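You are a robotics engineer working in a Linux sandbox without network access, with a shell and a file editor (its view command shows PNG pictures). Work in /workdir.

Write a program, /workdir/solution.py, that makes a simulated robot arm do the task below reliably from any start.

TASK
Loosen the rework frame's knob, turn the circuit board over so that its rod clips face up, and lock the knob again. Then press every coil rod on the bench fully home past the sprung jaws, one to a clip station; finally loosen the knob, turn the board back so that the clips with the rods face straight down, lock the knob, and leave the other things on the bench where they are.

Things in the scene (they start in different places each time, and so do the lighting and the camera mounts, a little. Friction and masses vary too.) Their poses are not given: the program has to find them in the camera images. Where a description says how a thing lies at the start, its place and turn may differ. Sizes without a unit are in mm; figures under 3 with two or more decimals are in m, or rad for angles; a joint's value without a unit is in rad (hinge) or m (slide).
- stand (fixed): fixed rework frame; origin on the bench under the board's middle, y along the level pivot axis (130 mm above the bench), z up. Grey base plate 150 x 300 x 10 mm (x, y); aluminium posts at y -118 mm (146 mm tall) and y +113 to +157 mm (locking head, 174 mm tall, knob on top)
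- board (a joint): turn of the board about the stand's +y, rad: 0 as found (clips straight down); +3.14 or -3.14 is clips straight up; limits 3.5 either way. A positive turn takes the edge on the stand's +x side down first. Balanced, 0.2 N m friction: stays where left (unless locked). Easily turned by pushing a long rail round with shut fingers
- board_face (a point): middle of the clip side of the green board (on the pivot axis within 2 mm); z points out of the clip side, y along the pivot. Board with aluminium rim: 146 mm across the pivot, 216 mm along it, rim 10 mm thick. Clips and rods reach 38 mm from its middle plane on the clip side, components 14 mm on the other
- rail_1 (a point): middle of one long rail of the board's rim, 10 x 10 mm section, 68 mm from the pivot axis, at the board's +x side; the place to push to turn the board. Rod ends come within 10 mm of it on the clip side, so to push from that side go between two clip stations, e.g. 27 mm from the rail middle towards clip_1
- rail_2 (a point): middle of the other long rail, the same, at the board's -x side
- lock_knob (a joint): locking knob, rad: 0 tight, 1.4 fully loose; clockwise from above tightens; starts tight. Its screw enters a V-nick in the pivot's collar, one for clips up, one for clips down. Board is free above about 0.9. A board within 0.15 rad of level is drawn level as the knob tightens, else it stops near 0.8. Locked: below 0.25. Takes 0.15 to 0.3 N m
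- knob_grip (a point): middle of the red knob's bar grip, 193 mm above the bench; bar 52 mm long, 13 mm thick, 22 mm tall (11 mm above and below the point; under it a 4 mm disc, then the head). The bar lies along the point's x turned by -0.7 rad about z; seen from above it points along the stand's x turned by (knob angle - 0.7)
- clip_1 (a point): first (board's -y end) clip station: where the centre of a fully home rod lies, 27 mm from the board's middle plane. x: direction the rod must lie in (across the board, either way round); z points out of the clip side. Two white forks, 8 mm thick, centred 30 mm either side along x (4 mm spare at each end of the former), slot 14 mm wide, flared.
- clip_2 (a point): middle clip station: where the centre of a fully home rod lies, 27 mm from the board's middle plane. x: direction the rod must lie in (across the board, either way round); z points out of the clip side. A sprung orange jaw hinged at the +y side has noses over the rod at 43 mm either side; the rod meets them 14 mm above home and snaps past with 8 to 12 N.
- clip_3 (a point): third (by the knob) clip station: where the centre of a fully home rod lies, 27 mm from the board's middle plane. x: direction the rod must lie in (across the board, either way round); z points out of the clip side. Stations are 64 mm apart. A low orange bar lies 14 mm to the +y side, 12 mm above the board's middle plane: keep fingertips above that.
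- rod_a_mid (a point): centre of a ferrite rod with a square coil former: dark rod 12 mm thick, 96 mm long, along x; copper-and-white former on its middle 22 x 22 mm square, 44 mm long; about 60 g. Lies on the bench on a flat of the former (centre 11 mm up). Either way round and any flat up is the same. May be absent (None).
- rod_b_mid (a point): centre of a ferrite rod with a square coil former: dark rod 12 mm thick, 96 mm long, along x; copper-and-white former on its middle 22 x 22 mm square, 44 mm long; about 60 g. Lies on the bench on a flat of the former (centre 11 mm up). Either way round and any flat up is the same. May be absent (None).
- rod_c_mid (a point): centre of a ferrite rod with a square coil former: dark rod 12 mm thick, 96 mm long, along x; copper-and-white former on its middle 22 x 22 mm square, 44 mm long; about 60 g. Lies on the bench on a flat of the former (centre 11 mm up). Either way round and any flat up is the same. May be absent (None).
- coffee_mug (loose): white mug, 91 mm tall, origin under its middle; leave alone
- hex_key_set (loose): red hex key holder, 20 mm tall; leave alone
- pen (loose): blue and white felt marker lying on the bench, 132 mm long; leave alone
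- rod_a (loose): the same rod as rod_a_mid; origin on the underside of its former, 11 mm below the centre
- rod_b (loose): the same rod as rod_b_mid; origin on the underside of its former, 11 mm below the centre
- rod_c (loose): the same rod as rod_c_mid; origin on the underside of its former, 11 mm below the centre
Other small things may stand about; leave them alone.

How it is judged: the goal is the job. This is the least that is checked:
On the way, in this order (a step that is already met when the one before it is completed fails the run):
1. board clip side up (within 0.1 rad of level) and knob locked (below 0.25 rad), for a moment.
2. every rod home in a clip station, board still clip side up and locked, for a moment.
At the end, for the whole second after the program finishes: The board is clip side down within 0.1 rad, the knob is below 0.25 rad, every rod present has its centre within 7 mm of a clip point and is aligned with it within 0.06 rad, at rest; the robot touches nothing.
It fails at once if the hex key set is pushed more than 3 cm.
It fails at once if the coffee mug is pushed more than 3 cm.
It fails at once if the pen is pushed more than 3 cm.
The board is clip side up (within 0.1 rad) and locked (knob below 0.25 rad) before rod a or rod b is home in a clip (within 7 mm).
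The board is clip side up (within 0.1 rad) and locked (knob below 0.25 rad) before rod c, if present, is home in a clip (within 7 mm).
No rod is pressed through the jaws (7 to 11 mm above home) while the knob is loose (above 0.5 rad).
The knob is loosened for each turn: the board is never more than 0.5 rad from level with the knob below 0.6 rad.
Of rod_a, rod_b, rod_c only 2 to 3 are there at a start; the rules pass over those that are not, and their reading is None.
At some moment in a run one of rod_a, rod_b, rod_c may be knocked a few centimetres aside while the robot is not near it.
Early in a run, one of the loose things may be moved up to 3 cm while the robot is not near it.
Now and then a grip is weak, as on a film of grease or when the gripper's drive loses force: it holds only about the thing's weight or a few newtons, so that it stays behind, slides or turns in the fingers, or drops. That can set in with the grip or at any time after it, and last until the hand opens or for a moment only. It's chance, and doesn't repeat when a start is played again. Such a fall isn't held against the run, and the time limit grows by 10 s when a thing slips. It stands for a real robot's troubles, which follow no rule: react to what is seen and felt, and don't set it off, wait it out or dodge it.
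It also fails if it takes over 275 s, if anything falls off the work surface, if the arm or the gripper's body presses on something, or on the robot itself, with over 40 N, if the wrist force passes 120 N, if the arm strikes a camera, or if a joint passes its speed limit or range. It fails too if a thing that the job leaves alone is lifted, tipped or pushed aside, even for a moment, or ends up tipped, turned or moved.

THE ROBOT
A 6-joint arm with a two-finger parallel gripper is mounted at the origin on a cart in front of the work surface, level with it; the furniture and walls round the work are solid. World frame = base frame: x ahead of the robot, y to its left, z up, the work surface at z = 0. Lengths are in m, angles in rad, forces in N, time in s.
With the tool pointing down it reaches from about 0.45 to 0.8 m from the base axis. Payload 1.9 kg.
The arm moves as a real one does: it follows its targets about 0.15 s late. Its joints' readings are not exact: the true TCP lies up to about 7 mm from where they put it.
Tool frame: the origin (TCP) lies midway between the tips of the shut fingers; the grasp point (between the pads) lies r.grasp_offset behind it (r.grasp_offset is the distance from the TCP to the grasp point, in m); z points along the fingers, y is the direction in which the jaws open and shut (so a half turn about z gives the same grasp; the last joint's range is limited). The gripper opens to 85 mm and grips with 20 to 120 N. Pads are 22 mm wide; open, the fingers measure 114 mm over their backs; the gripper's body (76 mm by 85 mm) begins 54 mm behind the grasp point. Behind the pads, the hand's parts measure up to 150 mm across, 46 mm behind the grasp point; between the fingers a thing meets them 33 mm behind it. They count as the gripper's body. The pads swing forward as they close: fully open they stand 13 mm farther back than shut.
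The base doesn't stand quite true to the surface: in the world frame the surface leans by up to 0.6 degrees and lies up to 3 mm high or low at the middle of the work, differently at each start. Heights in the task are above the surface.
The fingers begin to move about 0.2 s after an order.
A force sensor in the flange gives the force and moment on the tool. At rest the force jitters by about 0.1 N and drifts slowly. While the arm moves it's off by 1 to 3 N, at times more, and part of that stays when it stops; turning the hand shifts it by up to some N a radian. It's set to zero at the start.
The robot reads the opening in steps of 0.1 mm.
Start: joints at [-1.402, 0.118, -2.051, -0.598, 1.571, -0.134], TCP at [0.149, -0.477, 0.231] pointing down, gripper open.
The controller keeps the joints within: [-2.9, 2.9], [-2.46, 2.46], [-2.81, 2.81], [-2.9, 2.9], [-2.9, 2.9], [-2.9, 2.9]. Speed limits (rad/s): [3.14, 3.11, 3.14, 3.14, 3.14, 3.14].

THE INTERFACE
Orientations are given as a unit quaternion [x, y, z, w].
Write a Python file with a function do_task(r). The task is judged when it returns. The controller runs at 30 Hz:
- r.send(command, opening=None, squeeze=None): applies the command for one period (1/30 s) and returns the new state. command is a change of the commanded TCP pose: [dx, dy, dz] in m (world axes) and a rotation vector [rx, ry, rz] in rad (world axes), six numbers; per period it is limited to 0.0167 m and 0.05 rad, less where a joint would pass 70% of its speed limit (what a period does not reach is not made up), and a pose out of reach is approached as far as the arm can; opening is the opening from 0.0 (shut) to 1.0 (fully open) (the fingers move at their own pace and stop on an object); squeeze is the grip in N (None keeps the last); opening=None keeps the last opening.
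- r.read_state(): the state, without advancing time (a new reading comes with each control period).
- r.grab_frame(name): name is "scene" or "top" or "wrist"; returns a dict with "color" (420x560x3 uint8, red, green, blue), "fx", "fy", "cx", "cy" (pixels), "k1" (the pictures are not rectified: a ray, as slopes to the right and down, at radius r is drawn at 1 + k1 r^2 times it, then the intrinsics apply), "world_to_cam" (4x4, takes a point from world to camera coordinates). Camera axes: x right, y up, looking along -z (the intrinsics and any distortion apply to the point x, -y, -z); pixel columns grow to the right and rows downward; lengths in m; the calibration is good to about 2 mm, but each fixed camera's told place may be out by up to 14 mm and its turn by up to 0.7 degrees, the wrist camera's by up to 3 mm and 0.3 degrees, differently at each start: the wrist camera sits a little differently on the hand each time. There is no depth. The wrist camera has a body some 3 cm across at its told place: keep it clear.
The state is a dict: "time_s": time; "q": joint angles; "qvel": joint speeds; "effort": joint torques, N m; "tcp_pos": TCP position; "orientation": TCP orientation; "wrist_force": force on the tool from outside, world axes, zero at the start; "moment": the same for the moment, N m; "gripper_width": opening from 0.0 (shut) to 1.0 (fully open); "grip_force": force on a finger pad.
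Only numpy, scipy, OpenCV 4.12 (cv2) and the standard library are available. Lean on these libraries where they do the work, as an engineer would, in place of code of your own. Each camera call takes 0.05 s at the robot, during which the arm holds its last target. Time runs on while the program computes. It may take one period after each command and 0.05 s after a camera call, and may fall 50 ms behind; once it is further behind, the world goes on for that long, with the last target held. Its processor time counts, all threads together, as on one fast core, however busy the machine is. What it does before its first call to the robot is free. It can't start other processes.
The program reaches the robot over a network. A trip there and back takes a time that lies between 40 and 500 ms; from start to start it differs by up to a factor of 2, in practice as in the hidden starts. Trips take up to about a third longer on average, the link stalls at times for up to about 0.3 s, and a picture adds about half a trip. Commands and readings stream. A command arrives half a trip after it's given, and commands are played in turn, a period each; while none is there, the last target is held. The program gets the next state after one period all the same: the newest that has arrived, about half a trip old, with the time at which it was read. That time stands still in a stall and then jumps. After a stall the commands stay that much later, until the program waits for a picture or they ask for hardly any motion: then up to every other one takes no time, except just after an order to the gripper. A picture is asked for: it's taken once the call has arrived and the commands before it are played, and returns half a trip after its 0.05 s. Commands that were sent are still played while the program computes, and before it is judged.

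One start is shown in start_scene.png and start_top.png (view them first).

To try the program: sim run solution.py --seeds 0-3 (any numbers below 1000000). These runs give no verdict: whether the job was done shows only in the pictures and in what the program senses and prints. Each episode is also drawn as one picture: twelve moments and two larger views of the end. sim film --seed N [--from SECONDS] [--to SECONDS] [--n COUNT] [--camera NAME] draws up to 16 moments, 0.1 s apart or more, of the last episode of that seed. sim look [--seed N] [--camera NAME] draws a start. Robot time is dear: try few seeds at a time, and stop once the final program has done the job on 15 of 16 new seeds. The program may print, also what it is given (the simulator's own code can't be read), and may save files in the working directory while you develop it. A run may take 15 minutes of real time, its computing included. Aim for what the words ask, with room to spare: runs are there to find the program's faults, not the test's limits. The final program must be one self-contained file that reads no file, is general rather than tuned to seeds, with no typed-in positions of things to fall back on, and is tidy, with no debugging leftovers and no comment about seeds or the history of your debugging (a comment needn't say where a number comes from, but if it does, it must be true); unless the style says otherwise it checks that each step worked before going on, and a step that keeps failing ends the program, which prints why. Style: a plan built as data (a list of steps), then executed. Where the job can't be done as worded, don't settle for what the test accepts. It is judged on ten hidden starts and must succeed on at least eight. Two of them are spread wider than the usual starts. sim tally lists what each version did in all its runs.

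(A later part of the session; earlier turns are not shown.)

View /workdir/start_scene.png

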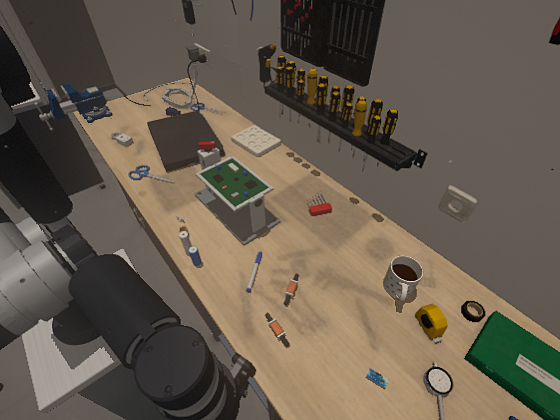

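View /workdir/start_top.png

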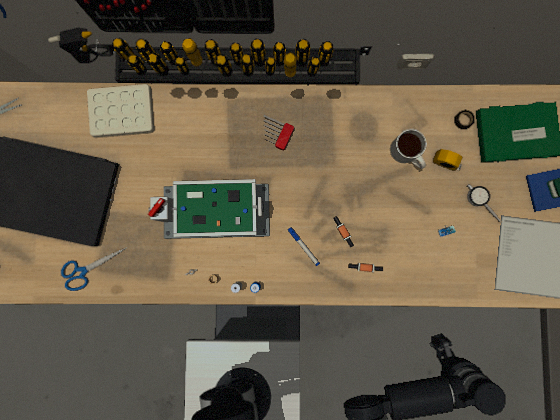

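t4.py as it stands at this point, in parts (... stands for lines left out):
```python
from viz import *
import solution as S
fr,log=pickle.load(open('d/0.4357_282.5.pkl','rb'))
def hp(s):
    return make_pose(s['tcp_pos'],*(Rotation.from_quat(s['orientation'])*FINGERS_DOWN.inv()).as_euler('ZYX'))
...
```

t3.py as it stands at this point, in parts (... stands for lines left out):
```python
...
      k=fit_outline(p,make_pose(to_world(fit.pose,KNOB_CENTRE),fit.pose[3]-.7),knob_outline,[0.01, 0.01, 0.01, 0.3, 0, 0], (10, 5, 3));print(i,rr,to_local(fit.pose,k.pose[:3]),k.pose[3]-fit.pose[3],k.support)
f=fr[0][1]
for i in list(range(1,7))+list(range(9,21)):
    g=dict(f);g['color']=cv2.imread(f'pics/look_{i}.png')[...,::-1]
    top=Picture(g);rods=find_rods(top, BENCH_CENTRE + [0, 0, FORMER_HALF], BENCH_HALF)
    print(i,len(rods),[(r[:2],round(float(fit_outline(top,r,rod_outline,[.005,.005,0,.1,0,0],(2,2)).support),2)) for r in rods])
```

```bash
cd /workdir; python3 - <<'E'
s=open('solution.py').read()
def rep(a,b,new):
    global s
    i=s.index(a);j=s.index(b,i) if b else len(s)
    s=s[:i]+new+s[j:]
def sub(a,b):
    global s
    assert a in s,a
    s=s.replace(a,b)
sub('''The job is a list of steps (make_plan); each step has an action and a check, and is
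repeated until the check passes.''','''The job is a list of steps (PLAN); each step checks its own result and is tried again
if that fails.''')
sub("import cv2\n","import cv2\n")
sub("ROD_HALF, ROD_RADIUS = 0.048, 0.006\nFORMER_HALF, COPPER_HALF = 0.011, 0.018\n","ROD_HALF, ROD_RADIUS = 0.048, 0.006\nFORMER_HALF, FORMER_HALF_LENGTH, COPPER_HALF = 0.011, 0.022, 0.018\n")
sub("TRAVEL_Z = 0.24\n","TRAVEL_Z = 0.235\n")
sub('''def wrap(angle''','''def backed_off(pose, distance):
    """A hand pose drawn back along its fingers."""
    return make_pose(to_world(pose, [0, 0, distance]), *pose[3:])


def compose(outer, inner):
    """The pose `inner`, given in the frame of `outer`, in the world."""
    return make_pose(to_world(outer, inner[:3]), *(rotation(outer) * rotation(inner)).as_euler("ZYX"))


def inverse(pose):
    return make_pose(to_local(pose, np.zeros(3)), *rotation(pose).inv().as_euler("ZYX"))


def wrap(angle''')
sub('''def blobs(mask''','''def tint(rgb):
    """How much redder (+) or bluer (-) than the bench each pixel is; shadows do not change it."""
    warmth = np.log((rgb[..., 0] + 8) / (rgb[..., 2] + 8))
    return warmth - np.median(warmth[warmth > np.percentile(warmth, 90) - 0.3])


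def distance_to(mask, step):
    return cv2.distanceTransform((~mask).astype(np.uint8), cv2.DIST_L2, 5) * step


def blobs(mask''')
rep("def rod_outline","def find_edges",'''def rod_outline(eye):
    """Sides and (chamfered) tips of the two dark stubs, and the two ends of the copper."""
    x, y, _ = np.eye(3)
    facing = np.r_[0, eye[1:]] / np.linalg.norm(eye[1:])
    across = np.cross(facing, x)
    for end in (-1, 1):
        for side in (-1, 1):
            span = np.linspace(0.034, 0.046, 5)[:, None]
            yield Edge(end * span * x + side * ROD_RADIUS * across, x, side * across, DARK_MIX)
        arc = np.linspace(-0.6, 0.6, 7)[:, None]
        rim = -facing if end * eye[0] > ROD_HALF else facing
        tip = end * (ROD_HALF - 0.0005) * x
        yield Edge(tip + ROD_RADIUS * (np.cos(arc) * rim + np.sin(arc) * across),
                   across, end * x, DARK_MIX)
        # The near flange hides the copper's rounded end; at the far one it shows.
        length = COPPER_HALF if end * eye[0] > COPPER_HALF else COPPER_HALF - 0.0015
        span = np.linspace(-0.006, 0.006, 7)[:, None]
        yield Edge([end * length, 0, FORMER_HALF] + span * y, y, end * x, COPPER_MIX)


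''')
rep("def find_mug","def find_rods",'''def find_mug(top):
    """The mug and its handle as discs (x, y, radius), found by the coffee in it."""
    rgb, points = top.plan_view(BENCH_CENTRE + [0, 0, 0.075], BENCH_HALF, 0.002)
    red, green, _ = np.moveaxis(rgb, -1, 0)
    coffee = (green < 0.4 * np.median(green)) & (red > 1.15 * green)
    coffee = cv2.morphologyEx(coffee.astype(np.uint8), cv2.MORPH_OPEN, np.ones((5, 5), np.uint8))
    for patch in blobs(coffee, points, 500):
        centre, length, width, _ = bounding_bar(patch)
        if width > 0.055 and length < 0.095:
            offsets = points[..., :2] - centre
            ring = abs(np.linalg.norm(offsets, axis=-1) - 0.06) < 0.003
            handle = offsets[ring & (tint(rgb) < -0.2)][::3] + centre
            return np.vstack([[*centre, 0.046], np.c_[handle, np.full(len(handle), 0.012)]])
    return np.zeros((0, 3))


''')
sub('''    cells = np.argwhere((redness > 0.22) & (redness < 0.9) & (logs[..., 1] > logs[..., 2] + 0.1))
    turns = np.linspace(0, np.pi, 36, endpoint=False)
''','''    darkest = cv2.erode(logs[..., 0], np.ones((int(0.07 / step),) * 2, np.uint8))
    cells = np.argwhere((redness > 0.2) & (redness < 0.9) & (logs[..., 1] > logs[..., 2] + 0.1)
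                        & (logs[..., 0] > darkest + 0.3))
    if not len(cells):
        return []
''')
sub('''    if not len(cells):
        return []
    for turn in turns:
''','''    for turn in np.linspace(0, np.pi, 36, endpoint=False):
        turned = np.array([[np.cos(turn), -np.sin(turn)], [np.sin(turn), np.cos(turn)]]) / step

''')
sub('''            offset = Rotation.from_euler("z", turn).apply([along, across, 0])[:2] / step
            return padded[tuple((cells + margin + np.round(offset).astype(int)).T)]''','''            return padded[tuple((cells + margin + np.round(turned @ [along, across]).astype(int)).T)]''')
sub('''def board_tilt''','''def rods_on_bench(top):
    """Rough poses of the rods that the top camera shows on the bench."""
    fits = [fit_outline(top, rod, rod_outline, [0.005, 0.005, 0, 0.1, 0, 0], (2, 2))
            for rod in find_rods(top, BENCH_CENTRE + [0, 0, FORMER_HALF], BENCH_HALF)[:6]]
    return [fit.pose for fit in fits if fit.support > 0.55]


def measure_rod(picture, rough, reaches=(8, 4, 3)):
    """A close measurement of a rod: level if that fits, else with one end raised."""
    level = fit_outline(picture, rough, rod_outline, [0.01, 0.01, 0.01, 0.2, 0, 0], reaches)
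    if level.support > 0.8:
        return level
    sloping = [fit_outline(picture, make_pose(rough[:3], rough[3], slope), rod_outline,
                           [0.01, 0.01, 0.01, 0.2, 0.15, 0], reaches) for slope in (-0.25, 0.25)]
    best = max(sloping, key=lambda fit: fit.support)
    return best if best.support > level.support + 0.1 else level


def rods_near(picture, place, half_size, heights):
    """Measured poses of the rods in a wrist picture round `place`, the clearest first."""
    fits = [measure_rod(picture, rod) for height in heights
            for rod in find_rods(picture, np.r_[place[:2], height], half_size)[:4]]
    rods = []
    for pose, support in sorted(fits, key=lambda fit: -fit.support):
        if support > 0.45 and all(np.linalg.norm(pose[:2] - rod[:2]) > 0.018 for rod in rods):
            rods.append(pose)
    return rods


def board_tilt''')
sub("    return tilts[np.argmax([3 * (face & green).sum() - face.sum() for face in faces])]","    return tilts[np.argmax([2.5 * (face & green).sum() - face.sum() for face in faces])]")

rep("class Arm:","def wrist_angle",'''def soft_shares(cruise, ramp):
    """The share of a move made in each period: steady for `cruise` s, with ramps of `ramp` s."""
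    rates = np.convolve(*(np.ones(max(1, int(np.ceil(time * RATE)))) for time in (cruise, ramp)))
    return rates / rates.sum()


class Arm:
    """Smooth, optionally guarded moves of the hand, and pictures taken at rest."""

    def __init__(self, robot):
        self.robot = robot
        self.state = robot.read_state()
        self.pose = self.measured(0.0)
        self.camera_shift = np.zeros(3)
        self.opening = self.width_at_order = self.width

    def measured(self, yaw_near):
        turn = Rotation.from_quat(self.state["orientation"]) * FINGERS_DOWN.inv()
        yaw, pitch, roll = turn.as_euler("ZYX")
        return make_pose(self.state["tcp_pos"], yaw_near + wrap(yaw - yaw_near), pitch, roll)

    @property
    def time(self):
        return self.state["time_s"]

    @property
    def force(self):
        return np.array(self.state["wrist_force"])

    @property
    def width(self):
        return self.state["gripper_width"] * FULL_OPENING

    def step(self, pose):
        turn = (rotation(pose) * rotation(self.pose).inv()).as_rotvec()
        self.state = self.robot.send(np.r_[pose[:3] - self.pose[:3], turn])
        self.pose = np.array(pose)

    def settle(self, slack=0.01):
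        """Wait until fresh readings show the arm at rest, within `slack` of its target."""
        earliest, calm = self.time + 0.25, 0
        for _ in range(2 * RATE):
            self.step(self.pose)
            lag = (self.measured(self.pose[3]) - self.pose) * [1, 1, 1, 0.2, 0.2, 0.2]
            at_rest = abs(np.array(self.state["qvel"])).max() < 0.015 and np.linalg.norm(lag) < slack
            calm = calm + 1 if at_rest else 0
            if calm >= 2 and self.time > earliest:
                break

    def follow(self, poses, stop=None):
        """Play one pose a period. If `stop` turns true, go back to where that was read and
        return false."""
        for pose in poses:
            self.step(pose)
            if stop and stop():
                contact = self.measured(self.pose[3])
                gap = abs(contact - self.pose) / [0.008, 0.008, 0.008, 0.03, 0.03, 0.03]
                for back in np.linspace(self.pose, contact, int(gap.max()) + 3)[1:]:
                    self.step(back)
                return False
        return True

    def move(self, *goals, speed=0.38, spin=1.35, stop=None):
        """Straight moves through the goals, with soft ends and slightly rounded corners."""
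        steps, last_ramp = np.zeros((0, 6)), 0.0
        for change in np.diff([self.pose, *goals], axis=0):
            distance, angle = np.linalg.norm(change[:3]), np.linalg.norm(change[3:])
            cruise = max(distance / speed, angle / spin, np.sqrt(distance), np.sqrt(angle / 4.5), 0.01)
            ramp = max(distance / cruise, angle / cruise / 4.5, 0.1)
            leg = np.outer(soft_shares(cruise, ramp), change)
            shared = min(int(0.6 * min(ramp, last_ramp) * RATE), len(steps), len(leg))
            steps[len(steps) - shared:] += leg[:shared]
            steps, last_ramp = np.vstack([steps, leg[shared:]]), ramp
        return self.follow(self.pose + np.cumsum(steps, axis=0), stop)

    def pushed(self, limit):
        """A stop condition: the force has changed by `limit` from what it is now."""
        rest = self.force
        return lambda: np.linalg.norm(self.force - rest) > limit

    def travel(self, *goals, height=TRAVEL_Z, stop=None):
        """Go to the goals by way of a height that clears everything on the bench."""
        raised = [shifted(pose, [0, 0, height - pose[2]]) for pose in (self.pose, goals[0])
                  if pose[2] < height - 0.005]
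        return self.move(*raised, *goals, stop=stop)

    def order_fingers(self, width, squeeze=None):
        self.opening, self.width_at_order = width, self.width
        self.state = self.robot.send(np.zeros(6), opening=width / FULL_OPENING, squeeze=squeeze)

    def wait_for_fingers(self):
        """Wait until the fingers are where they were sent, or have stopped on something."""
        history = []
        for _ in range(2 * RATE):
            history.append((self.time, self.width))
            before = [width for time, width in history if time < self.time - 0.15]
            started = abs(self.width - self.width_at_order) > 0.002
            stopped = started and before and abs(before[-1] - self.width) < 0.0003
            if stopped or abs(self.width - self.opening) < 0.001:
                break
            self.step(self.pose)

    def set_fingers(self, width, squeeze=None):
        self.order_fingers(width, squeeze)
        self.wait_for_fingers()

    def look(self):
        """A wrist picture from a free hand at rest."""
        self.settle(slack=0.003)
        frame = self.robot.grab_frame("wrist")
        self.step(self.pose)
        self.pose = self.measured(self.pose[3])
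        return Picture(frame, self.camera_shift)


''')
rep("def wrist_angle","def off_the_rack",'''def arm_posture(pose):
    """For a hand pose: about where the last joint stands, and how far out from the base axis
    the forearm ends."""
    up = rotation(pose).apply([0, 0, 1])
    wrist = pose[:3] + HAND_LENGTH * up
    heading = np.arctan2(wrist[1], wrist[0]) - np.arcsin(ARM_OFFSET / np.hypot(*wrist[:2]))
    outward = np.array([np.cos(heading), np.sin(heading), 0])
    return heading - pose[3], wrist @ outward - WRIST_LINK * up[2] / np.hypot(up[2], up @ outward)


''')
sub("WRIST_RANGE = 2.75\n","HAND_LENGTH, WRIST_LINK, ARM_OFFSET = 0.2235, 0.2138, 0.0668\nWRIST_RANGE = 2.7\nFOREARM_MIN_REACH = 0.18  # keeps the forearm off the base\n")
rep("def eased","# ------",'''def eased(start, end, rate):
    """Angles from `start` to `end`, one a period, with soft ends."""
    return start + (end - start) * np.cumsum(soft_shares(abs(end - start) / rate, 0.3))


''')
rep("GRASP_OPENING = 0.040","def hand_points",'''# Ways to put the fingers on a rod, best first: the place along the rod, the opening, and how
# far the tips go below its axis. Only the first two are good enough to press it home with.
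Hold = namedtuple("Hold", "along opening depth")
HOLDS = (Hold(0.0, 0.038, 0.0055), Hold(0.0, 0.029, 0.0055),
         Hold(0.037, 0.021, 0.006), Hold(-0.037, 0.021, 0.006),
         Hold(0.0, 0.030, -0.004))
FIRM_HOLDS = HOLDS[:2]
LOOKING_OPENING = 0.06


''')
rep("def clearance","",'''def clearance(points, stand, mug):
    """Least distance from some world points to the stand, the mug and the rack."""
    beyond = abs(to_local(stand, points)[:, None] - STAND_BOXES[:, 0]) - STAND_BOXES[:, 1]
    from_mug = np.linalg.norm(points[:, None, :2] - mug[:, :2], axis=2) - mug[:, 2]
    return min(beyond.max(2).min(), CAMERA_MAX_X + 0.03 - points[:, 0].max(),
               np.maximum(from_mug, points[:, 2:] - MUG_HEIGHT).min(initial=1.0))


def grasp_pose(rod, hold, angles):
    """Hand pose for a hold; a leaning hand stays higher, for the sake of its lowest corner."""
    pose = make_pose(to_world(rod, [hold.along, 0, 0]), *angles)
    return backed_off(pose, -hold.depth + 0.008 * abs(angles[1]) + 0.016 * abs(angles[2]))


def choose_angles(rod, stand, mug, yaw_now):
    """Hand angles for gripping a rod, leaning only if something is in the way."""
    way_in = np.vstack([hand_points() + [0, 0, back] for back in (0, 0.03, 0.06)])
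    options = []
    for flip, pitch, roll in product((-1, 0, 1), (0, -0.25, 0.25, -0.45, 0.45), (0, -0.15, 0.15, -0.3, 0.3)):
        angles = (wrap(rod[3], np.pi) + flip * np.pi, pitch, roll)
        pose = grasp_pose(rod, HOLDS[0], angles)
        wrist, forearm = arm_posture(pose)
        if abs(wrist) < WRIST_RANGE:
            cramped = (max(0.0, 0.012 - clearance(to_world(pose, way_in), stand, mug))
                       + max(0.0, FOREARM_MIN_REACH - forearm))
            turning = abs(angles[0] - yaw_now) + abs(angles[0] - stand[3])
            options.append((50 * cramped + abs(pitch) + abs(roll) + 0.01 * turning, angles))
    return min(options)[1]


def choose_hold(picture, rod):
    """The first hold whose fingers come down beside the rod on bare bench."""
    step, half = 0.001, 0.075
    rgb, points = picture.plan_view(rod[:3], (half, half), step)
    own = np.zeros(rgb.shape[:2], np.uint8)
    for length, thickness in ((FORMER_HALF_LENGTH, FORMER_HALF), (ROD_HALF, ROD_RADIUS)):
        size = np.array([length, thickness, thickness]) + 0.0015
        rays = to_world(rod, size * list(product((-1, 1), repeat=3))) - picture.eye
        flat = picture.eye + rays * (rod[2] - picture.eye[2]) / rays[:, 2:]
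        cells = np.round((flat - points[0, 0])[:, 1::-1] / step).astype(np.int32)
        cv2.fillConvexPoly(own, cv2.convexHull(cells), 1)
    colour = tint(cv2.GaussianBlur(rgb, (0, 0), 0.8))
    to_tall = distance_to((colour > 0.28) & (own == 0), step)  # other rods, the red key holder
    to_any = np.minimum(to_tall, distance_to((colour < -0.16) & (own == 0), step))

    def room(distances, hold, thickness):
        footprint = np.array([(hold.along + x, side * (hold.opening / 2 + y), 0) for side in (-1, 1)
                              for x in np.linspace(-PAD_HALF, PAD_HALF, 12)
                              for y in np.linspace(0, thickness, 6)])
        cells = np.round((to_world(rod, footprint) - points[0, 0])[:, :2] / step).astype(int)
        return distances[tuple(cells.T)].min()

    def spare(hold):
        low_things = room(to_any, hold, 0.0075) if hold.depth > 0 else 1.0
        return min(0.0025, low_things, room(to_tall, hold, 0.014))

    best = max(HOLDS, key=spare)
    return best if spare(best) > 0 else HOLDS[-1]


def free_spot(top, near, stand):
    """A bare place on the bench, in easy reach and close to `near`, to lay a rod down."""
    step = 0.004
    rgb, points = top.plan_view(BENCH_CENTRE + [0, 0, FORMER_HALF], BENCH_HALF, step)
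    colour = tint(cv2.GaussianBlur(rgb, (0, 0), 0.7))
    room = distance_to((colour < -0.2) | (colour > 0.35), step)
    xy = points[..., :2]
    handy = ((abs(np.linalg.norm(xy, axis=-1) - 0.58) < 0.13) & (abs(xy[..., 0] - 0.5) < 0.15)
             & (np.linalg.norm(xy - stand[:2], axis=-1) > 0.26))
    score = np.where(handy, np.minimum(room, 0.1) - 0.05 * np.linalg.norm(xy - near[:2], axis=-1), -1)
    return points[np.unravel_index(score.argmax(), score.shape)]


# ---------------------------------------------------------------- the job

class Job:
    """The actions of the plan, and what they have learnt about the scene."""

    def __init__(self, robot):
        self.robot = robot
        self.arm = Arm(robot)
        self.stand = None  # pose of the board when level
        self.top_error = np.zeros(3)  # what to add to places from the top camera
        self.top = None
        self.mug = np.zeros((0, 3))
        self.rod_count = 0
        self.filled = []  # stations with a rod home
        self.rod_astray = False
        self.knob_angle, self.knob_jammed = TIGHT, False
        self.board_lies = None  # (tilt, upper side), or None after touching it

    # -- survey

    def over_board(self, back=0.0, turn=0.0):
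        return make_pose(to_world(self.stand, [-back, 0, 0.125]), self.stand[3] + turn)

    def fit_board(self, picture, tilt=0.0, reaches=(14, 6, 3)):
        fit = fit_outline(picture, self.stand + [0, 0, 0, 0, tilt, 0], board_outline,
                          [0.02, 0.02, 0.02, 0.1, 0.1, 0.02], reaches)
        if fit.support < 0.3:
            raise StepFailed("the wrist camera does not show the board clearly")
        return fit.pose

    def look_from_top(self):
        self.top = Picture(self.robot.grab_frame("top"))
        self.top.eye += self.top_error
        mug = find_mug(self.top)
        if len(mug):
            self.mug = mug

    def survey(self):
        """Find everything, and learn where the wrist camera really sits by looking at the
        board twice, with the hand turned on the spot in between."""
        arm = self.arm
        if self.stand is None:
            self.look_from_top()
            self.rod_count = min(len(rods_on_bench(self.top)), len(STATION_Y))
        seen_from_top = self.stand = find_stand(self.top)
        rows, places = [], []
        for view in [self.over_board(turn=turn) for turn in (-np.pi / 2, 0.0)]:
            arm.travel(view)
            picture = arm.look()
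            board = self.fit_board(picture, reaches=(30, 12, 5, 3))
            hand_axes = rotation(arm.pose).as_matrix()[:, :2]
            rows.append(np.c_[np.eye(2), -hand_axes[:2]])
            places.append(board[:2])
            self.stand = make_pose(board[:3], board[3])
        solution = np.linalg.solve(np.vstack(rows), np.concatenate(places))
        if np.linalg.norm(solution[2:]) > 0.008:
            raise StepFailed("the two views of the board disagree")
        self.stand[:2] = solution[:2]
        arm.camera_shift = picture.axes.T @ hand_axes @ solution[2:]
        self.top_error[:2] = (self.stand - seen_from_top)[:2]
        self.mug[:, :2] += self.top_error[:2]
        self.board_lies = board[4], upper_side(picture, board)

    # -- knob

    def over_knob(self):
        return make_pose(to_world(self.stand, KNOB_CENTRE + [0, 0, 0.036]),
                         self.stand[3] + KNOB_SKEW + self.knob_angle)

    def see_knob(self):
        """Read the knob's angle from a hand that hovers over it; returns its middle."""
        picture = self.arm.look()
        centre = to_world(self.stand, KNOB_CENTRE)
        rgb, points = picture.plan_view(centre + [0, 0, 0.004], (0.045, 0.045), 0.001)
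        patches = blobs(is_red(rgb), points, 300)
        if not patches:
            raise StepFailed("the knob is not in view")
        middle, _, _, direction = bounding_bar(max(patches, key=len))
        fit = fit_outline(picture, make_pose([*middle, centre[2]], direction), knob_outline,
                          [0.01, 0.01, 0, 0.3, 0, 0], (10, 5, 3))
        if fit.support < 0.4:
            raise StepFailed("the knob is not seen clearly")
        self.knob_angle = wrap(fit.pose[3] - self.stand[3], np.pi) - KNOB_SKEW
        return fit.pose[:3]

    def turn_knob(self, goal):
        arm = self.arm
        arm.order_fingers(0.045)
        arm.travel(self.over_knob(), height=0.23)
        grip = make_pose(self.see_knob() + [0, 0, -0.005], self.over_knob()[3])
        arm.wait_for_fingers()
        arm.move(backed_off(grip, 0.03))
        if not arm.move(grip, speed=0.06, stop=arm.pushed(15)):
            arm.move(backed_off(grip, 0.04))
            raise StepFailed("the fingers met something on the way to the knob")
        arm.set_fingers(0.0, squeeze=50)
        rest = arm.state["moment"][2]
        self.knob_jammed = not arm.move(grip + [0, 0, 0, goal - self.knob_angle, 0, 0], spin=0.9,
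                                        stop=lambda: abs(arm.state["moment"][2] - rest) > 0.9)
        arm.settle()
        arm.set_fingers(min(FULL_OPENING, arm.width + 0.033))
        arm.move(backed_off(arm.pose, 0.04))
        self.see_knob()
        if abs(self.knob_angle - goal) > 0.12:
            raise StepFailed(f"the knob stands at {self.knob_angle:.2f} rad")
        self.knob_jammed = False

    def loosen(self):
        self.turn_knob(LOOSE)

    def lock(self, wanted):
        """Tighten the knob; its screw only goes in when the board is level."""
        if self.knob_jammed:
            self.loosen()
            self.board_lies = None
            self.turn_board(wanted)
        self.turn_knob(TIGHT)

    # -- board

    def see_board(self):
        """Read the board's tilt and upper side from above; returns the picture and its pose."""
        self.arm.travel(self.over_board(back=0.05))
        picture = self.arm.look()
        tilt = board_tilt(picture, self.stand)
        board = self.stand + [0, 0, 0, 0, tilt, 0]
        if abs(tilt) < 0.6:
            board = self.fit_board(picture, tilt)
        self.board_lies = board[4], upper_side(picture, board)
        return picture, board

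    def push(self, approach, start, arc):
        """Bring the shut fingers to `start`, follow an arc with them and draw them back."""
        arm = self.arm
        self.board_lies = None
        arm.travel(approach, height=0.225)
        arm.wait_for_fingers()
        stop = arm.pushed(25)
        done = arm.move(start, speed=0.07, stop=stop) and arm.follow(arc, stop)
        arm.settle()
        arm.move(backed_off(arm.pose, 0.04))
        if not done:
            raise StepFailed("the board does not give way")

    def turn_board(self, wanted):
        """Tip one rail down, then take the other over the top and down to level.

        With rods on top the hand must lean outwards to tip the board, so the direction is
        chosen to have that happen on the side with more room."""
        side = (1 if self.stand[0] > 0.55 else -1) * (1 if wanted == CLIPS_UP else -1)
        if self.board_lies is None:
            self.see_board()
        tilt, upper = self.board_lies
        if abs(tilt) > 1.2:
            turned = (side * tilt) % np.pi
        else:
            turned = side * tilt + (np.pi if upper == wanted else 0.0)
        self.arm.order_fingers(0.0, squeeze=40)
        if turned < TIPPED - 0.1:
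            most_lean = 0.0 if wanted == CLIPS_UP else 0.4
            arc = [tipping_pose(self.stand, side, angle, np.clip(angle, 0, most_lean))
                   for angle in eased(turned - 0.06, TIPPED, 0.65)]
            self.push(backed_off(arc[0], 0.012), arc[0], arc)
            turned = TIPPED
        if turned > np.pi:
            side, turned = -side, 2 * np.pi - turned
        arc = [sweeping_pose(self.stand, side, angle) for angle in eased(turned - 0.3, np.pi, 0.8)]
        self.push(backed_off(arc[0], 0.025), arc[0], arc)
        self.see_board()
        tilt, upper = self.board_lies
        if upper != wanted or abs(tilt) > 0.1:
            raise StepFailed(f"the board lies {upper}, {tilt:.2f} rad from level")

    # -- finding and picking up a rod

    def stray_rods_at_frame(self):
        """Loose rods on the board or round it, from the wrist camera."""
        picture, board = self.see_board()
        homes = [home_pose(board, station) for station in self.filled]
        on_board = [rod for rod in rods_near(picture, board, (0.1, 0.13), board[2] + np.array([0.015, 0.045]))
                    if rod[2] > board[2]
                    and all(np.linalg.norm(rod[:3] - home[:3]) > 0.014 for home in homes)]
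        return on_board or [rod for rod in rods_near(picture, board, (0.25, 0.3), [FORMER_HALF])
                            if rod[2] < 0.05]

    def next_rod(self):
        """Rough pose of a loose rod, the one nearest the frame; None if there is none."""
        rods = self.stray_rods_at_frame() if self.rod_astray else []
        if not rods:
            self.look_from_top()
            rods = rods_on_bench(self.top)
        if not rods and len(self.filled) < max(self.rod_count, 2):
            self.arm.travel(self.over_knob() + [0, 0.05, 0.03, 0, 0, 0])
            self.arm.settle()
            self.look_from_top()
            rods = rods_on_bench(self.top) or self.stray_rods_at_frame()
            if not rods:
                raise StepFailed("a rod is missing")
        return min(rods, key=lambda rod: np.linalg.norm(rod[:2] - self.stand[:2]), default=None)

    def pick_up(self, rod):
        """Measure a rod from above and again from close by, and grip it. Returns the hold
        and the rod's pose in the hand."""
        arm = self.arm
        on_board = rod[2] > self.stand[2]
        arm.order_fingers(LOOKING_OPENING)
        if not on_board:
            yaw = choose_angles(rod, self.stand, self.mug, arm.pose[3])[0]
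            arm.travel(off_the_rack(make_pose([*rod[:2], TRAVEL_Z], yaw)))
            near = rods_near(arm.look(), rod, (0.11, 0.11), [rod[2]])
            near = [found for found in near if found[2] < 0.05]
            if not near:
                raise StepFailed("the rod is not where it was seen")
            rod = min(near, key=lambda found: np.linalg.norm(found[:2] - rod[:2]))
        angles = choose_angles(rod, self.stand, self.mug, arm.pose[3])
        arm.travel(backed_off(grasp_pose(rod, HOLDS[0], angles), 0.06))
        picture = arm.look()
        rod, support = measure_rod(picture, rod)
        if support < 0.45:
            raise StepFailed("the rod is not seen clearly")
        rod[3:5] = angles[0] + wrap(rod[3] - angles[0], np.pi), rod[4] * np.sign(np.cos(rod[3] - angles[0]))
        hold = HOLDS[1] if on_board else choose_hold(picture, rod)
        grasp = grasp_pose(rod, hold, (rod[3], *angles[1:]))
        arm.order_fingers(hold.opening)
        arm.move(backed_off(grasp, 0.026))
        arm.wait_for_fingers()
        if not arm.move(grasp, speed=0.035 if hold == HOLDS[0] else 0.015, stop=arm.pushed(6)):
            arm.move(backed_off(arm.pose, 0.002))
        arm.settle()
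        arm.set_fingers(0.0, squeeze=60)
        held = compose(inverse(arm.measured(arm.pose[3])), rod) * [1, 0, 1, 0, 1, 0]
        arm.move(backed_off(arm.pose, 0.04), speed=0.15)
        self.check_grip()
        return hold, held

    def grip_lost(self):
        return self.arm.width < 0.007

    def check_grip(self):
        if self.grip_lost():
            self.arm.settle()
            self.arm.travel(shifted(self.arm.pose, [0, 0, max(0.0, TRAVEL_Z - self.arm.pose[2])]))
            raise StepFailed("the rod is not in the fingers")

    def lay_down(self, held):
        """Put the rod in the hand on a bare part of the bench; returns about where."""
        arm = self.arm
        spot = free_spot(self.top, arm.pose, self.stand)
        rod = make_pose(spot + [0, 0, self.stand[2] - PIVOT_HEIGHT], wrap(arm.pose[3], np.pi))
        hand = compose(rod, inverse(held))
        arm.travel(shifted(hand, [0, 0, 0.05]))
        self.check_grip()
        arm.settle()
        arm.move(shifted(hand, [0, 0, -0.003]), speed=0.025, stop=arm.pushed(5))
        arm.set_fingers(HOLDS[0].opening)
        arm.move(backed_off(arm.pose, 0.04), speed=0.15)
        return rod

    # -- pressing a rod home

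    def press(self, hand):
        """Push down to a little past the pose `hand`, or until the rod bottoms; returns how
        far short of that pose the hand stopped."""
        arm = self.arm
        arm.move(shifted(hand, [0, 0, 0.024]))
        arm.settle()
        rest = arm.force

        def bottomed():
            limit = 12 if arm.state["tcp_pos"][2] < hand[2] + 0.002 else 26
            return np.linalg.norm(arm.force - rest) > limit

        if arm.move(shifted(hand, [0, 0, -0.006]), speed=0.014, stop=bottomed):
            arm.settle()
        return arm.state["tcp_pos"][2] - hand[2]

    def press_held_rod(self, station, held):
        """Line the rod in the hand up with a station, press it in and let go."""
        arm = self.arm
        hover = off_the_rack(shifted(compose(home_pose(self.stand, station), inverse(held)), [0, 0, 0.05]))
        arm.travel(hover, height=0.225, stop=self.grip_lost)
        for _ in range(2):
            self.check_grip()
            picture = arm.look()
            board = self.fit_board(picture)
            fit = fit_outline(picture, compose(arm.pose, held), rod_outline,
                              [0.005, 0.001, 0.005, 0.03, 0.1, 0], (14, 6, 3, 3))
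            self.check_grip()
            seen = compose(inverse(arm.pose), fit.pose) * [1, 1, 1, 1, 1, 0]
            if fit.support < 0.55 or np.any(abs(seen - [0, 0, 0.004, 0, 0, 0]) > GOOD_GRIP):
                break
            held = seen
            home = home_pose(board, station)
            if self.press(compose(make_pose(home[:3], home[3]), inverse(held))) < 0.005 or self.grip_lost():
                arm.set_fingers(0.030)
                arm.move(backed_off(arm.pose, 0.02), speed=0.15)
                return
            arm.move(hover)
        self.lay_down(held)
        raise StepFailed("the rod shifted in the fingers or would not go in, and was laid down")

    def seat(self, station):
        """Make sure that the rod at a station is home; if it rests on the jaw, push it in
        with shut fingers."""
        arm = self.arm
        for pushes_left in (2, 1, 0):
            arm.order_fingers(LOOKING_OPENING)
            arm.move(shifted(home_pose(self.stand, station), [0, 0, 0.045]))
            picture = arm.look()
            board = self.fit_board(picture)
            offset = offset_from_home(picture, board, station)
            if is_home(offset):
                return
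            if offset is None or abs(offset[0]) > 0.005 or abs(offset[1]) > 0.008 or not pushes_left:
                raise StepFailed("the rod is not in its clip")
            arm.set_fingers(0.0, squeeze=60)
            self.press(make_pose(to_world(home_pose(board, station), [0, 0, FORMER_HALF]), board[3]))
            arm.move(backed_off(arm.pose, 0.02), speed=0.15)

    def fit_rod(self):
        """Put one loose rod, if there is one left, into a free station."""
        if len(self.filled) == len(STATION_Y):
            return
        order = (2, 1, 0) if self.rod_count == 3 else (1, 0, 2)
        station = next(station for station in order if station not in self.filled)
        rod = self.next_rod()
        if rod is None:
            return
        self.rod_astray = True
        hold, held = self.pick_up(rod)
        if hold not in FIRM_HOLDS or abs(held[4]) > GOOD_GRIP[4]:
            hold, held = self.pick_up(self.lay_down(held))
        self.press_held_rod(station, held)
        self.seat(station)
        self.filled.append(station)
        self.rod_astray = False

    def confirm_rods(self):
        """One look at the whole board: clips up, and every rod still home."""
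        picture, board = self.see_board()
        for station in self.filled:
            if not is_home(offset_from_home(picture, board, station)):
                self.seat(station)


Step = namedtuple("Step", "name action arguments tries")

PLAN = [
    Step("survey the bench", Job.survey, (), 2),
    Step("loosen the knob", Job.loosen, (), 4),
    Step("turn the board clips up", Job.turn_board, (CLIPS_UP,), 4),
    Step("lock the knob", Job.lock, (CLIPS_UP,), 4),
    Step("fit the first rod", Job.fit_rod, (), 5),
    Step("fit the second rod", Job.fit_rod, (), 5),
    Step("fit the third rod, if there is one", Job.fit_rod, (), 5),
    Step("confirm that the rods are home", Job.confirm_rods, (), 2),
    Step("loosen the knob again", Job.loosen, (), 4),
    Step("turn the board clips down", Job.turn_board, (CLIPS_DOWN,), 4),
    Step("lock the knob again", Job.lock, (CLIPS_DOWN,), 4),
]


def run_step(job, step):
    for attempt in range(1, step.tries + 1):
        try:
            step.action(job, *step.arguments)
        except StepFailed as reason:
            print(f"{job.arm.time:5.1f} s  {step.name}: try {attempt} failed: {reason}")
        else:
            print(f"{job.arm.time:5.1f} s  {step.name}: done")
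            return True
    return False


def do_task(r):
    job = Job(r)
    for step in PLAN:
        if not run_step(job, step):
            print(f"Stopped: could not {step.name} in {step.tries} tries.")
            return
    print(f"Finished with {len(job.filled)} rods fitted.")
''')
sub('''def board_tilt''','''def home_pose(board, station):
    return make_pose(to_world(board, [0, STATION_Y[station], HOME_HEIGHT]), board[3], board[4])


def offset_from_home(picture, board, station):
    """Where the rod at a station lies relative to home; None if no rod lies along it."""
    home = home_pose(board, station)
    fits = [fit_outline(picture, backed_off(home, height), rod_outline,
                        [0.003, 0.003, 0.005, 0.02, 0, 0], (7, 4, 3)) for height in (0.0, 0.014)]
    best = max(fits, key=lambda fit: fit.support)
    return to_local(home, best.pose[:3]) if best.support > 0.45 else None


def is_home(offset):
    return offset is not None and np.all(abs(offset) < [0.005, 0.003, 0.004])


def board_tilt''')
sub("LOOKING_OPENING = 0.06\n","LOOKING_OPENING = 0.06\nGOOD_GRIP = (0.010, 0.003, 0.007, 0.15, 0.3, 0.1)  # how far off a rod may sit in the fingers\nMUG_HEIGHT = 0.091\n")
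sub("def push_pose","TIPPED = 0.95  # how far the first push turns the board\n\n\ndef push_pose")
sub('''def tipping_pose(stand, side, turned, lean, gap=0.0):
    """The fingertip's inner edge on top of the sinking rail, `gap` off it."""''','''def tipping_pose(stand, side, turned, lean):
    """The fingertip's inner edge on top of the sinking rail."""''')
sub("(RIM_HALF + gap) * up","RIM_HALF * up")
open('solution.py','w').write(s)
E
python3 t4.py
cat > t6.py <<'E'
from viz import *
fr,log=pickle.load(open('d/0.4357_282.5.pkl','rb'))
st=np.array([0.6204, 0.0582, 0.1338, 0.0371, 0,0])
P=lambda i:Picture(fr[i][1],(-.0005,.0005,0))
for i in(9,10,15,21):
    p=P(i);t=time.time()
    for r in rods_near(p,fr[i][2]['tcp_pos'],(.11,.11),[.011]): print(i,r,choose_hold(p,r),choose_angles(r,st,find_mug(P(0)),0),time.time()-t)
for i,(n,f,s) in enumerate(fr):
    if i in(6,14,20,26,27):
        p=P(i);b=fit_outline(p,st,board_outline,[0.02, 0.02, 0.02, 0.1, 0.1, 0.02],(14,6,3)).pose;t=time.time()
        print(i,[offset_from_home(p,b,k) for k in range(3)],board_tilt(p,st),time.time()-t)
        print('   ',[to_local(b,r[:3]) for r in rods_near(p,b,(.1,.13),b[2]+np.array([.015,.045]))],time.time()-t)
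        if i in (6,27):print('   ',rods_near(p,b,(.25,.3),[.011]),time.time()-t)
f=fr[0][1];ims=[]
for i in list(range(1,7))+list(range(9,21)):
    g=dict(f);g['color']=cv2.imread(f'pics/look_{i}.png')[...,::-1]
    top=Picture(g);t=time.time();rods=rods_on_bench(top);s=find_stand(top);m=find_mug(top);sp=free_spot(top,s,s)
    print(i,len(rods),len(m),[np.round(choose_angles(r,s,m,0),2) for r in rods],round(time.time()-t,2))
    im=g['color'][...,::-1].copy()
    for q in m: cv2.circle(im,tuple(top.project(np.r_[q[:2],.075]).astype(int).tolist()),int(q[2]*375),(0,0,255))
    cv2.circle(im,tuple(top.project(sp).astype(int).tolist()),17,(255,0,0));ims.append(im[60:320,160:480])
cv2.imwrite('m.png',grid(ims,5))
E
python3 t6.py
```

View /workdir/m.png

```text
9 [ 0.0005 -0.0001  0.002   0.0004  0.      0.    ] 0.92  -0.2/5  -0.2/5  -0.3/7   0.6/7   1.8/5   0.2/5   0.2/7  -0.1/7
10 [0.0004 0.0006 0.0016 0.0045 0.     0.    ] 0.98  -0.3/5  -0.2/5   0.1/7  -0.1/7  -0.2/5  -0.2/5   0.3/7  -0.6/7
15 [ 0.0009 -0.0004  0.0016  0.0005  0.      0.    ] 1.0  -0.0/5  -0.1/5   0.1/7  -0.2/7  -0.1/5  -0.1/5  -0.0/7  -0.1/7
16 [ 0.0006 -0.0002  0.0013  0.      0.      0.    ] 1.0  -0.1/5  -0.1/5   0.2/7  -0.3/7  -0.1/5  -0.2/5   0.1/7  -0.2/7
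21 [ 0.0003 -0.0002  0.0018 -0.0011  0.      0.    ] 0.96  -0.1/5  -0.2/5   0.0/7  -0.1/7  -0.2/5  -0.2/5   0.2/7  -0.1/7
22 [-0.0001 -0.0007  0.0014 -0.0005  0.      0.    ] 0.92  -0.0/5   0.0/5   0.0/7  -0.2/7  -0.3/5  -0.1/5   0.2/7  -0.4/7
11 [-0.0002 -0.0006 -0.0033  0.0858  0.0053  0.    ] 0.96  -0.1/5  -0.1/5   0.2/7  -0.3/7   0.1/5   0.0/5   0.1/7  -0.2/7
12 [-0.0006 -0.0006 -0.0029  0.0872  0.0056  0.    ] 0.88   1.3/5   0.2/5   0.1/7  -0.4/7   0.0/5   0.1/5   0.0/7  -0.2/7
17 [ 0.0006 -0.0005  0.0006  0.0003 -0.005   0.    ] 1.0  -0.1/5  -0.0/5   0.2/7  -0.6/7  -0.0/5  -0.0/5   0.1/7  -0.2/7
18 [ 0.0002 -0.0003  0.0001  0.0011 -0.0024  0.    ] 0.98  -0.1/5  -0.1/5   0.2/7  -0.5/7   0.1/5   0.1/5  -0.0/7  -0.2/7
23 [-0.0002 -0.0002 -0.001   0.0002  0.0101  0.    ] 0.88  -0.0/5  -0.1/5   2.0/7  -0.5/7   0.2/5   0.0/5   0.1/7  -0.3/7
24 [-0.0002 -0.0002 -0.0015 -0.0001  0.0159  0.    ] 0.96  -0.1/5  -0.1/5   0.2/7  -0.4/7   0.0/5   0.2/5   0.1/7  -0.3/7
14 [ 0.001   0.0001 -0.0012  0.0149  0.0261  0.    ] 0.69  -0.1/3   2.3/4   0.1/7  -0.1/7  -0.2/5  -2.7/2   0.1/7  -0.1/7
20 [ 0.002  -0.0002 -0.0015  0.0041 -0.0047  0.    ] 0.77   0.5/5   2.0/5   0.2/7  -0.3/7  -0.0/5  -2.9/5   0.1/7  -0.2/7
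26 [ 0.0018 -0.0001 -0.0015  0.0039  0.0008  0.    ] 0.77   0.6/5   1.8/5   0.1/7  -0.3/7  -0.1/5  -3.0/5   0.0/7  -0.2/7
9 [ 0.4061 -0.1444  0.011   0.8004  0.      0.    ] Hold(along=0.0, opening=0.03, depth=-0.004) (np.float64(0.8003723935995644), 0, 0) 0.2755858898162842
10 [ 0.406  -0.1437  0.0106  0.8046  0.      0.    ] Hold(along=0.0, opening=0.03, depth=-0.004) (np.float64(0.8045714191366153), 0, 0) 0.24547123908996582
15 [ 0.5269 -0.3067  0.0108  2.7564  0.      0.    ] Hold(along=0.0, opening=0.038, depth=0.0055) (np.float64(-0.3851686196044941), 0, 0) 0.27306580543518066
21 [ 0.5471 -0.1641  0.0128  1.2994  0.      0.    ] Hold(along=0.0, opening=0.038, depth=0.0055) (np.float64(1.2994291136980216), 0, 0) 0.5212640762329102
6 [None, None, None] -0.0399999999999987 1.5709731578826904
    [] 1.6652076244354248
    [array([ 0.4282, -0.2021,  0.0104,  0.9876,  0.    ,  0.    ]), array([ 0.5492, -0.1594,  0.0204,  1.2968,  0.    ,  0.    ])] 1.9377155303955078
14 [None, None, array([ 0.0018,  0.0007, -0.0011])] 0.04000000000000137 0.4129931926727295
    [array([0.0019, 0.0648, 0.0257])] 0.9214813709259033
20 [None, array([ 0.0034, -0.0004, -0.0011]), array([ 0.0064, -0.0035,  0.0102])] 1.3322676295501878e-15 0.4246487617492676
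    [array([ 0.0032, -0.0005,  0.0254]), array([0.008 , 0.0571, 0.0401])] 1.351245641708374
26 [array([ 0.0028, -0.0002, -0.0009]), None, array([ 0.0032, -0.0003,  0.0037])] -0.0399999999999987 0.41912007331848145
    [array([ 0.0027, -0.0642,  0.026 ]), array([0.0027, 0.0642, 0.0298]), array([ 0.01  , -0.0079,  0.0414])] 1.7008657455444336
27 [array([0.003 , 0.0023, 0.0062]), array([ 0.0037, -0.0001,  0.0038]), array([0.002 , 0.    , 0.0008])] -0.0399999999999987 0.35987210273742676
    [array([ 0.0036, -0.    ,  0.031 ]), array([0.0015, 0.0622, 0.0258]), array([ 0.0035, -0.0636,  0.0272])] 1.6164603233337402
    [] 1.8015356063842773
1 3 17 [array([-1.35,  0.  ,  0.  ]), array([-0.02,  0.  ,  0.  ]), array([0.89, 0.  , 0.  ])] 1.62
2 2 12 [array([1.28, 0.  , 0.  ]), array([0.65, 0.  , 0.  ])] 0.68
3 3 12 [array([1.31, 0.  , 0.  ]), array([-0.37,  0.  ,  0.  ]), array([1.01, 0.  , 0.  ])] 0.8
4 2 8 [array([0.13, 0.  , 0.  ]), array([-1.02,  0.  ,  0.  ])] 0.5
5 3 8 [array([-1.6,  0. ,  0.3]), array([0.04, 0.  , 0.  ]), array([-0.88,  0.  ,  0.  ])] 0.59
6 3 8 [array([0.56, 0.  , 0.  ]), array([0.64, 0.  , 0.  ]), array([1.41, 0.  , 0.  ])] 0.73
9 3 13 [array([0.95, 0.  , 0.  ]), array([1.3, 0. , 0. ]), array([-1.15,  0.  ,  0.  ])] 0.65
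10 3 9 [array([0.45, 0.  , 0.  ]), array([1.63, 0.  , 0.  ]), array([0.58, 0.  , 0.  ])] 0.92
11 3 12 [array([-0.05,  0.  ,  0.  ]), array([0.48, 0.  , 0.  ]), array([-0.58,  0.  ,  0.  ])] 1.68
12 2 13 [array([-1.34,  0.  ,  0.  ]), array([-1.19,  0.  ,  0.  ])] 1.5
13 3 14 [array([1.02, 0.  , 0.  ]), array([-0.78,  0.  ,  0.  ]), array([-1.62,  0.  ,  0.  ])] 0.74
14 3 12 [array([-0.99,  0.  ,  0.  ]), array([-0.77,  0.  ,  0.  ]), array([-0.61,  0.  ,  0.  ])] 1.07
15 3 13 [array([0.08, 0.  , 0.  ]), array([-1.25,  0.  ,  0.  ]), array([0.58, 0.  , 0.  ])] 1.09
16 3 13 [array([1.09, 0.  , 0.  ]), array([-1.08,  0.  ,  0.  ]), array([1.4, 0. , 0. ])] 1.96
17 3 7 [array([-0.33,  0.  ,  0.  ]), array([-0.71,  0.  ,  0.  ]), array([-1.27,  0.  ,  0.  ])] 0.53
18 3 12 [array([-0.12,  0.  ,  0.  ]), array([-1.48,  0.  ,  0.  ]), array([1.22, 0.  , 0.  ])] 0.85
19 3 13 [array([0.56, 0.  , 0.  ]), array([-0.25,  0.  ,  0.  ]), array([0.25, 0.  , 0.  ])] 2.81
20 2 13 [array([-1.28,  0.  ,  0.  ]), array([0.76, 0.  , 0.  ])] 1.09
```

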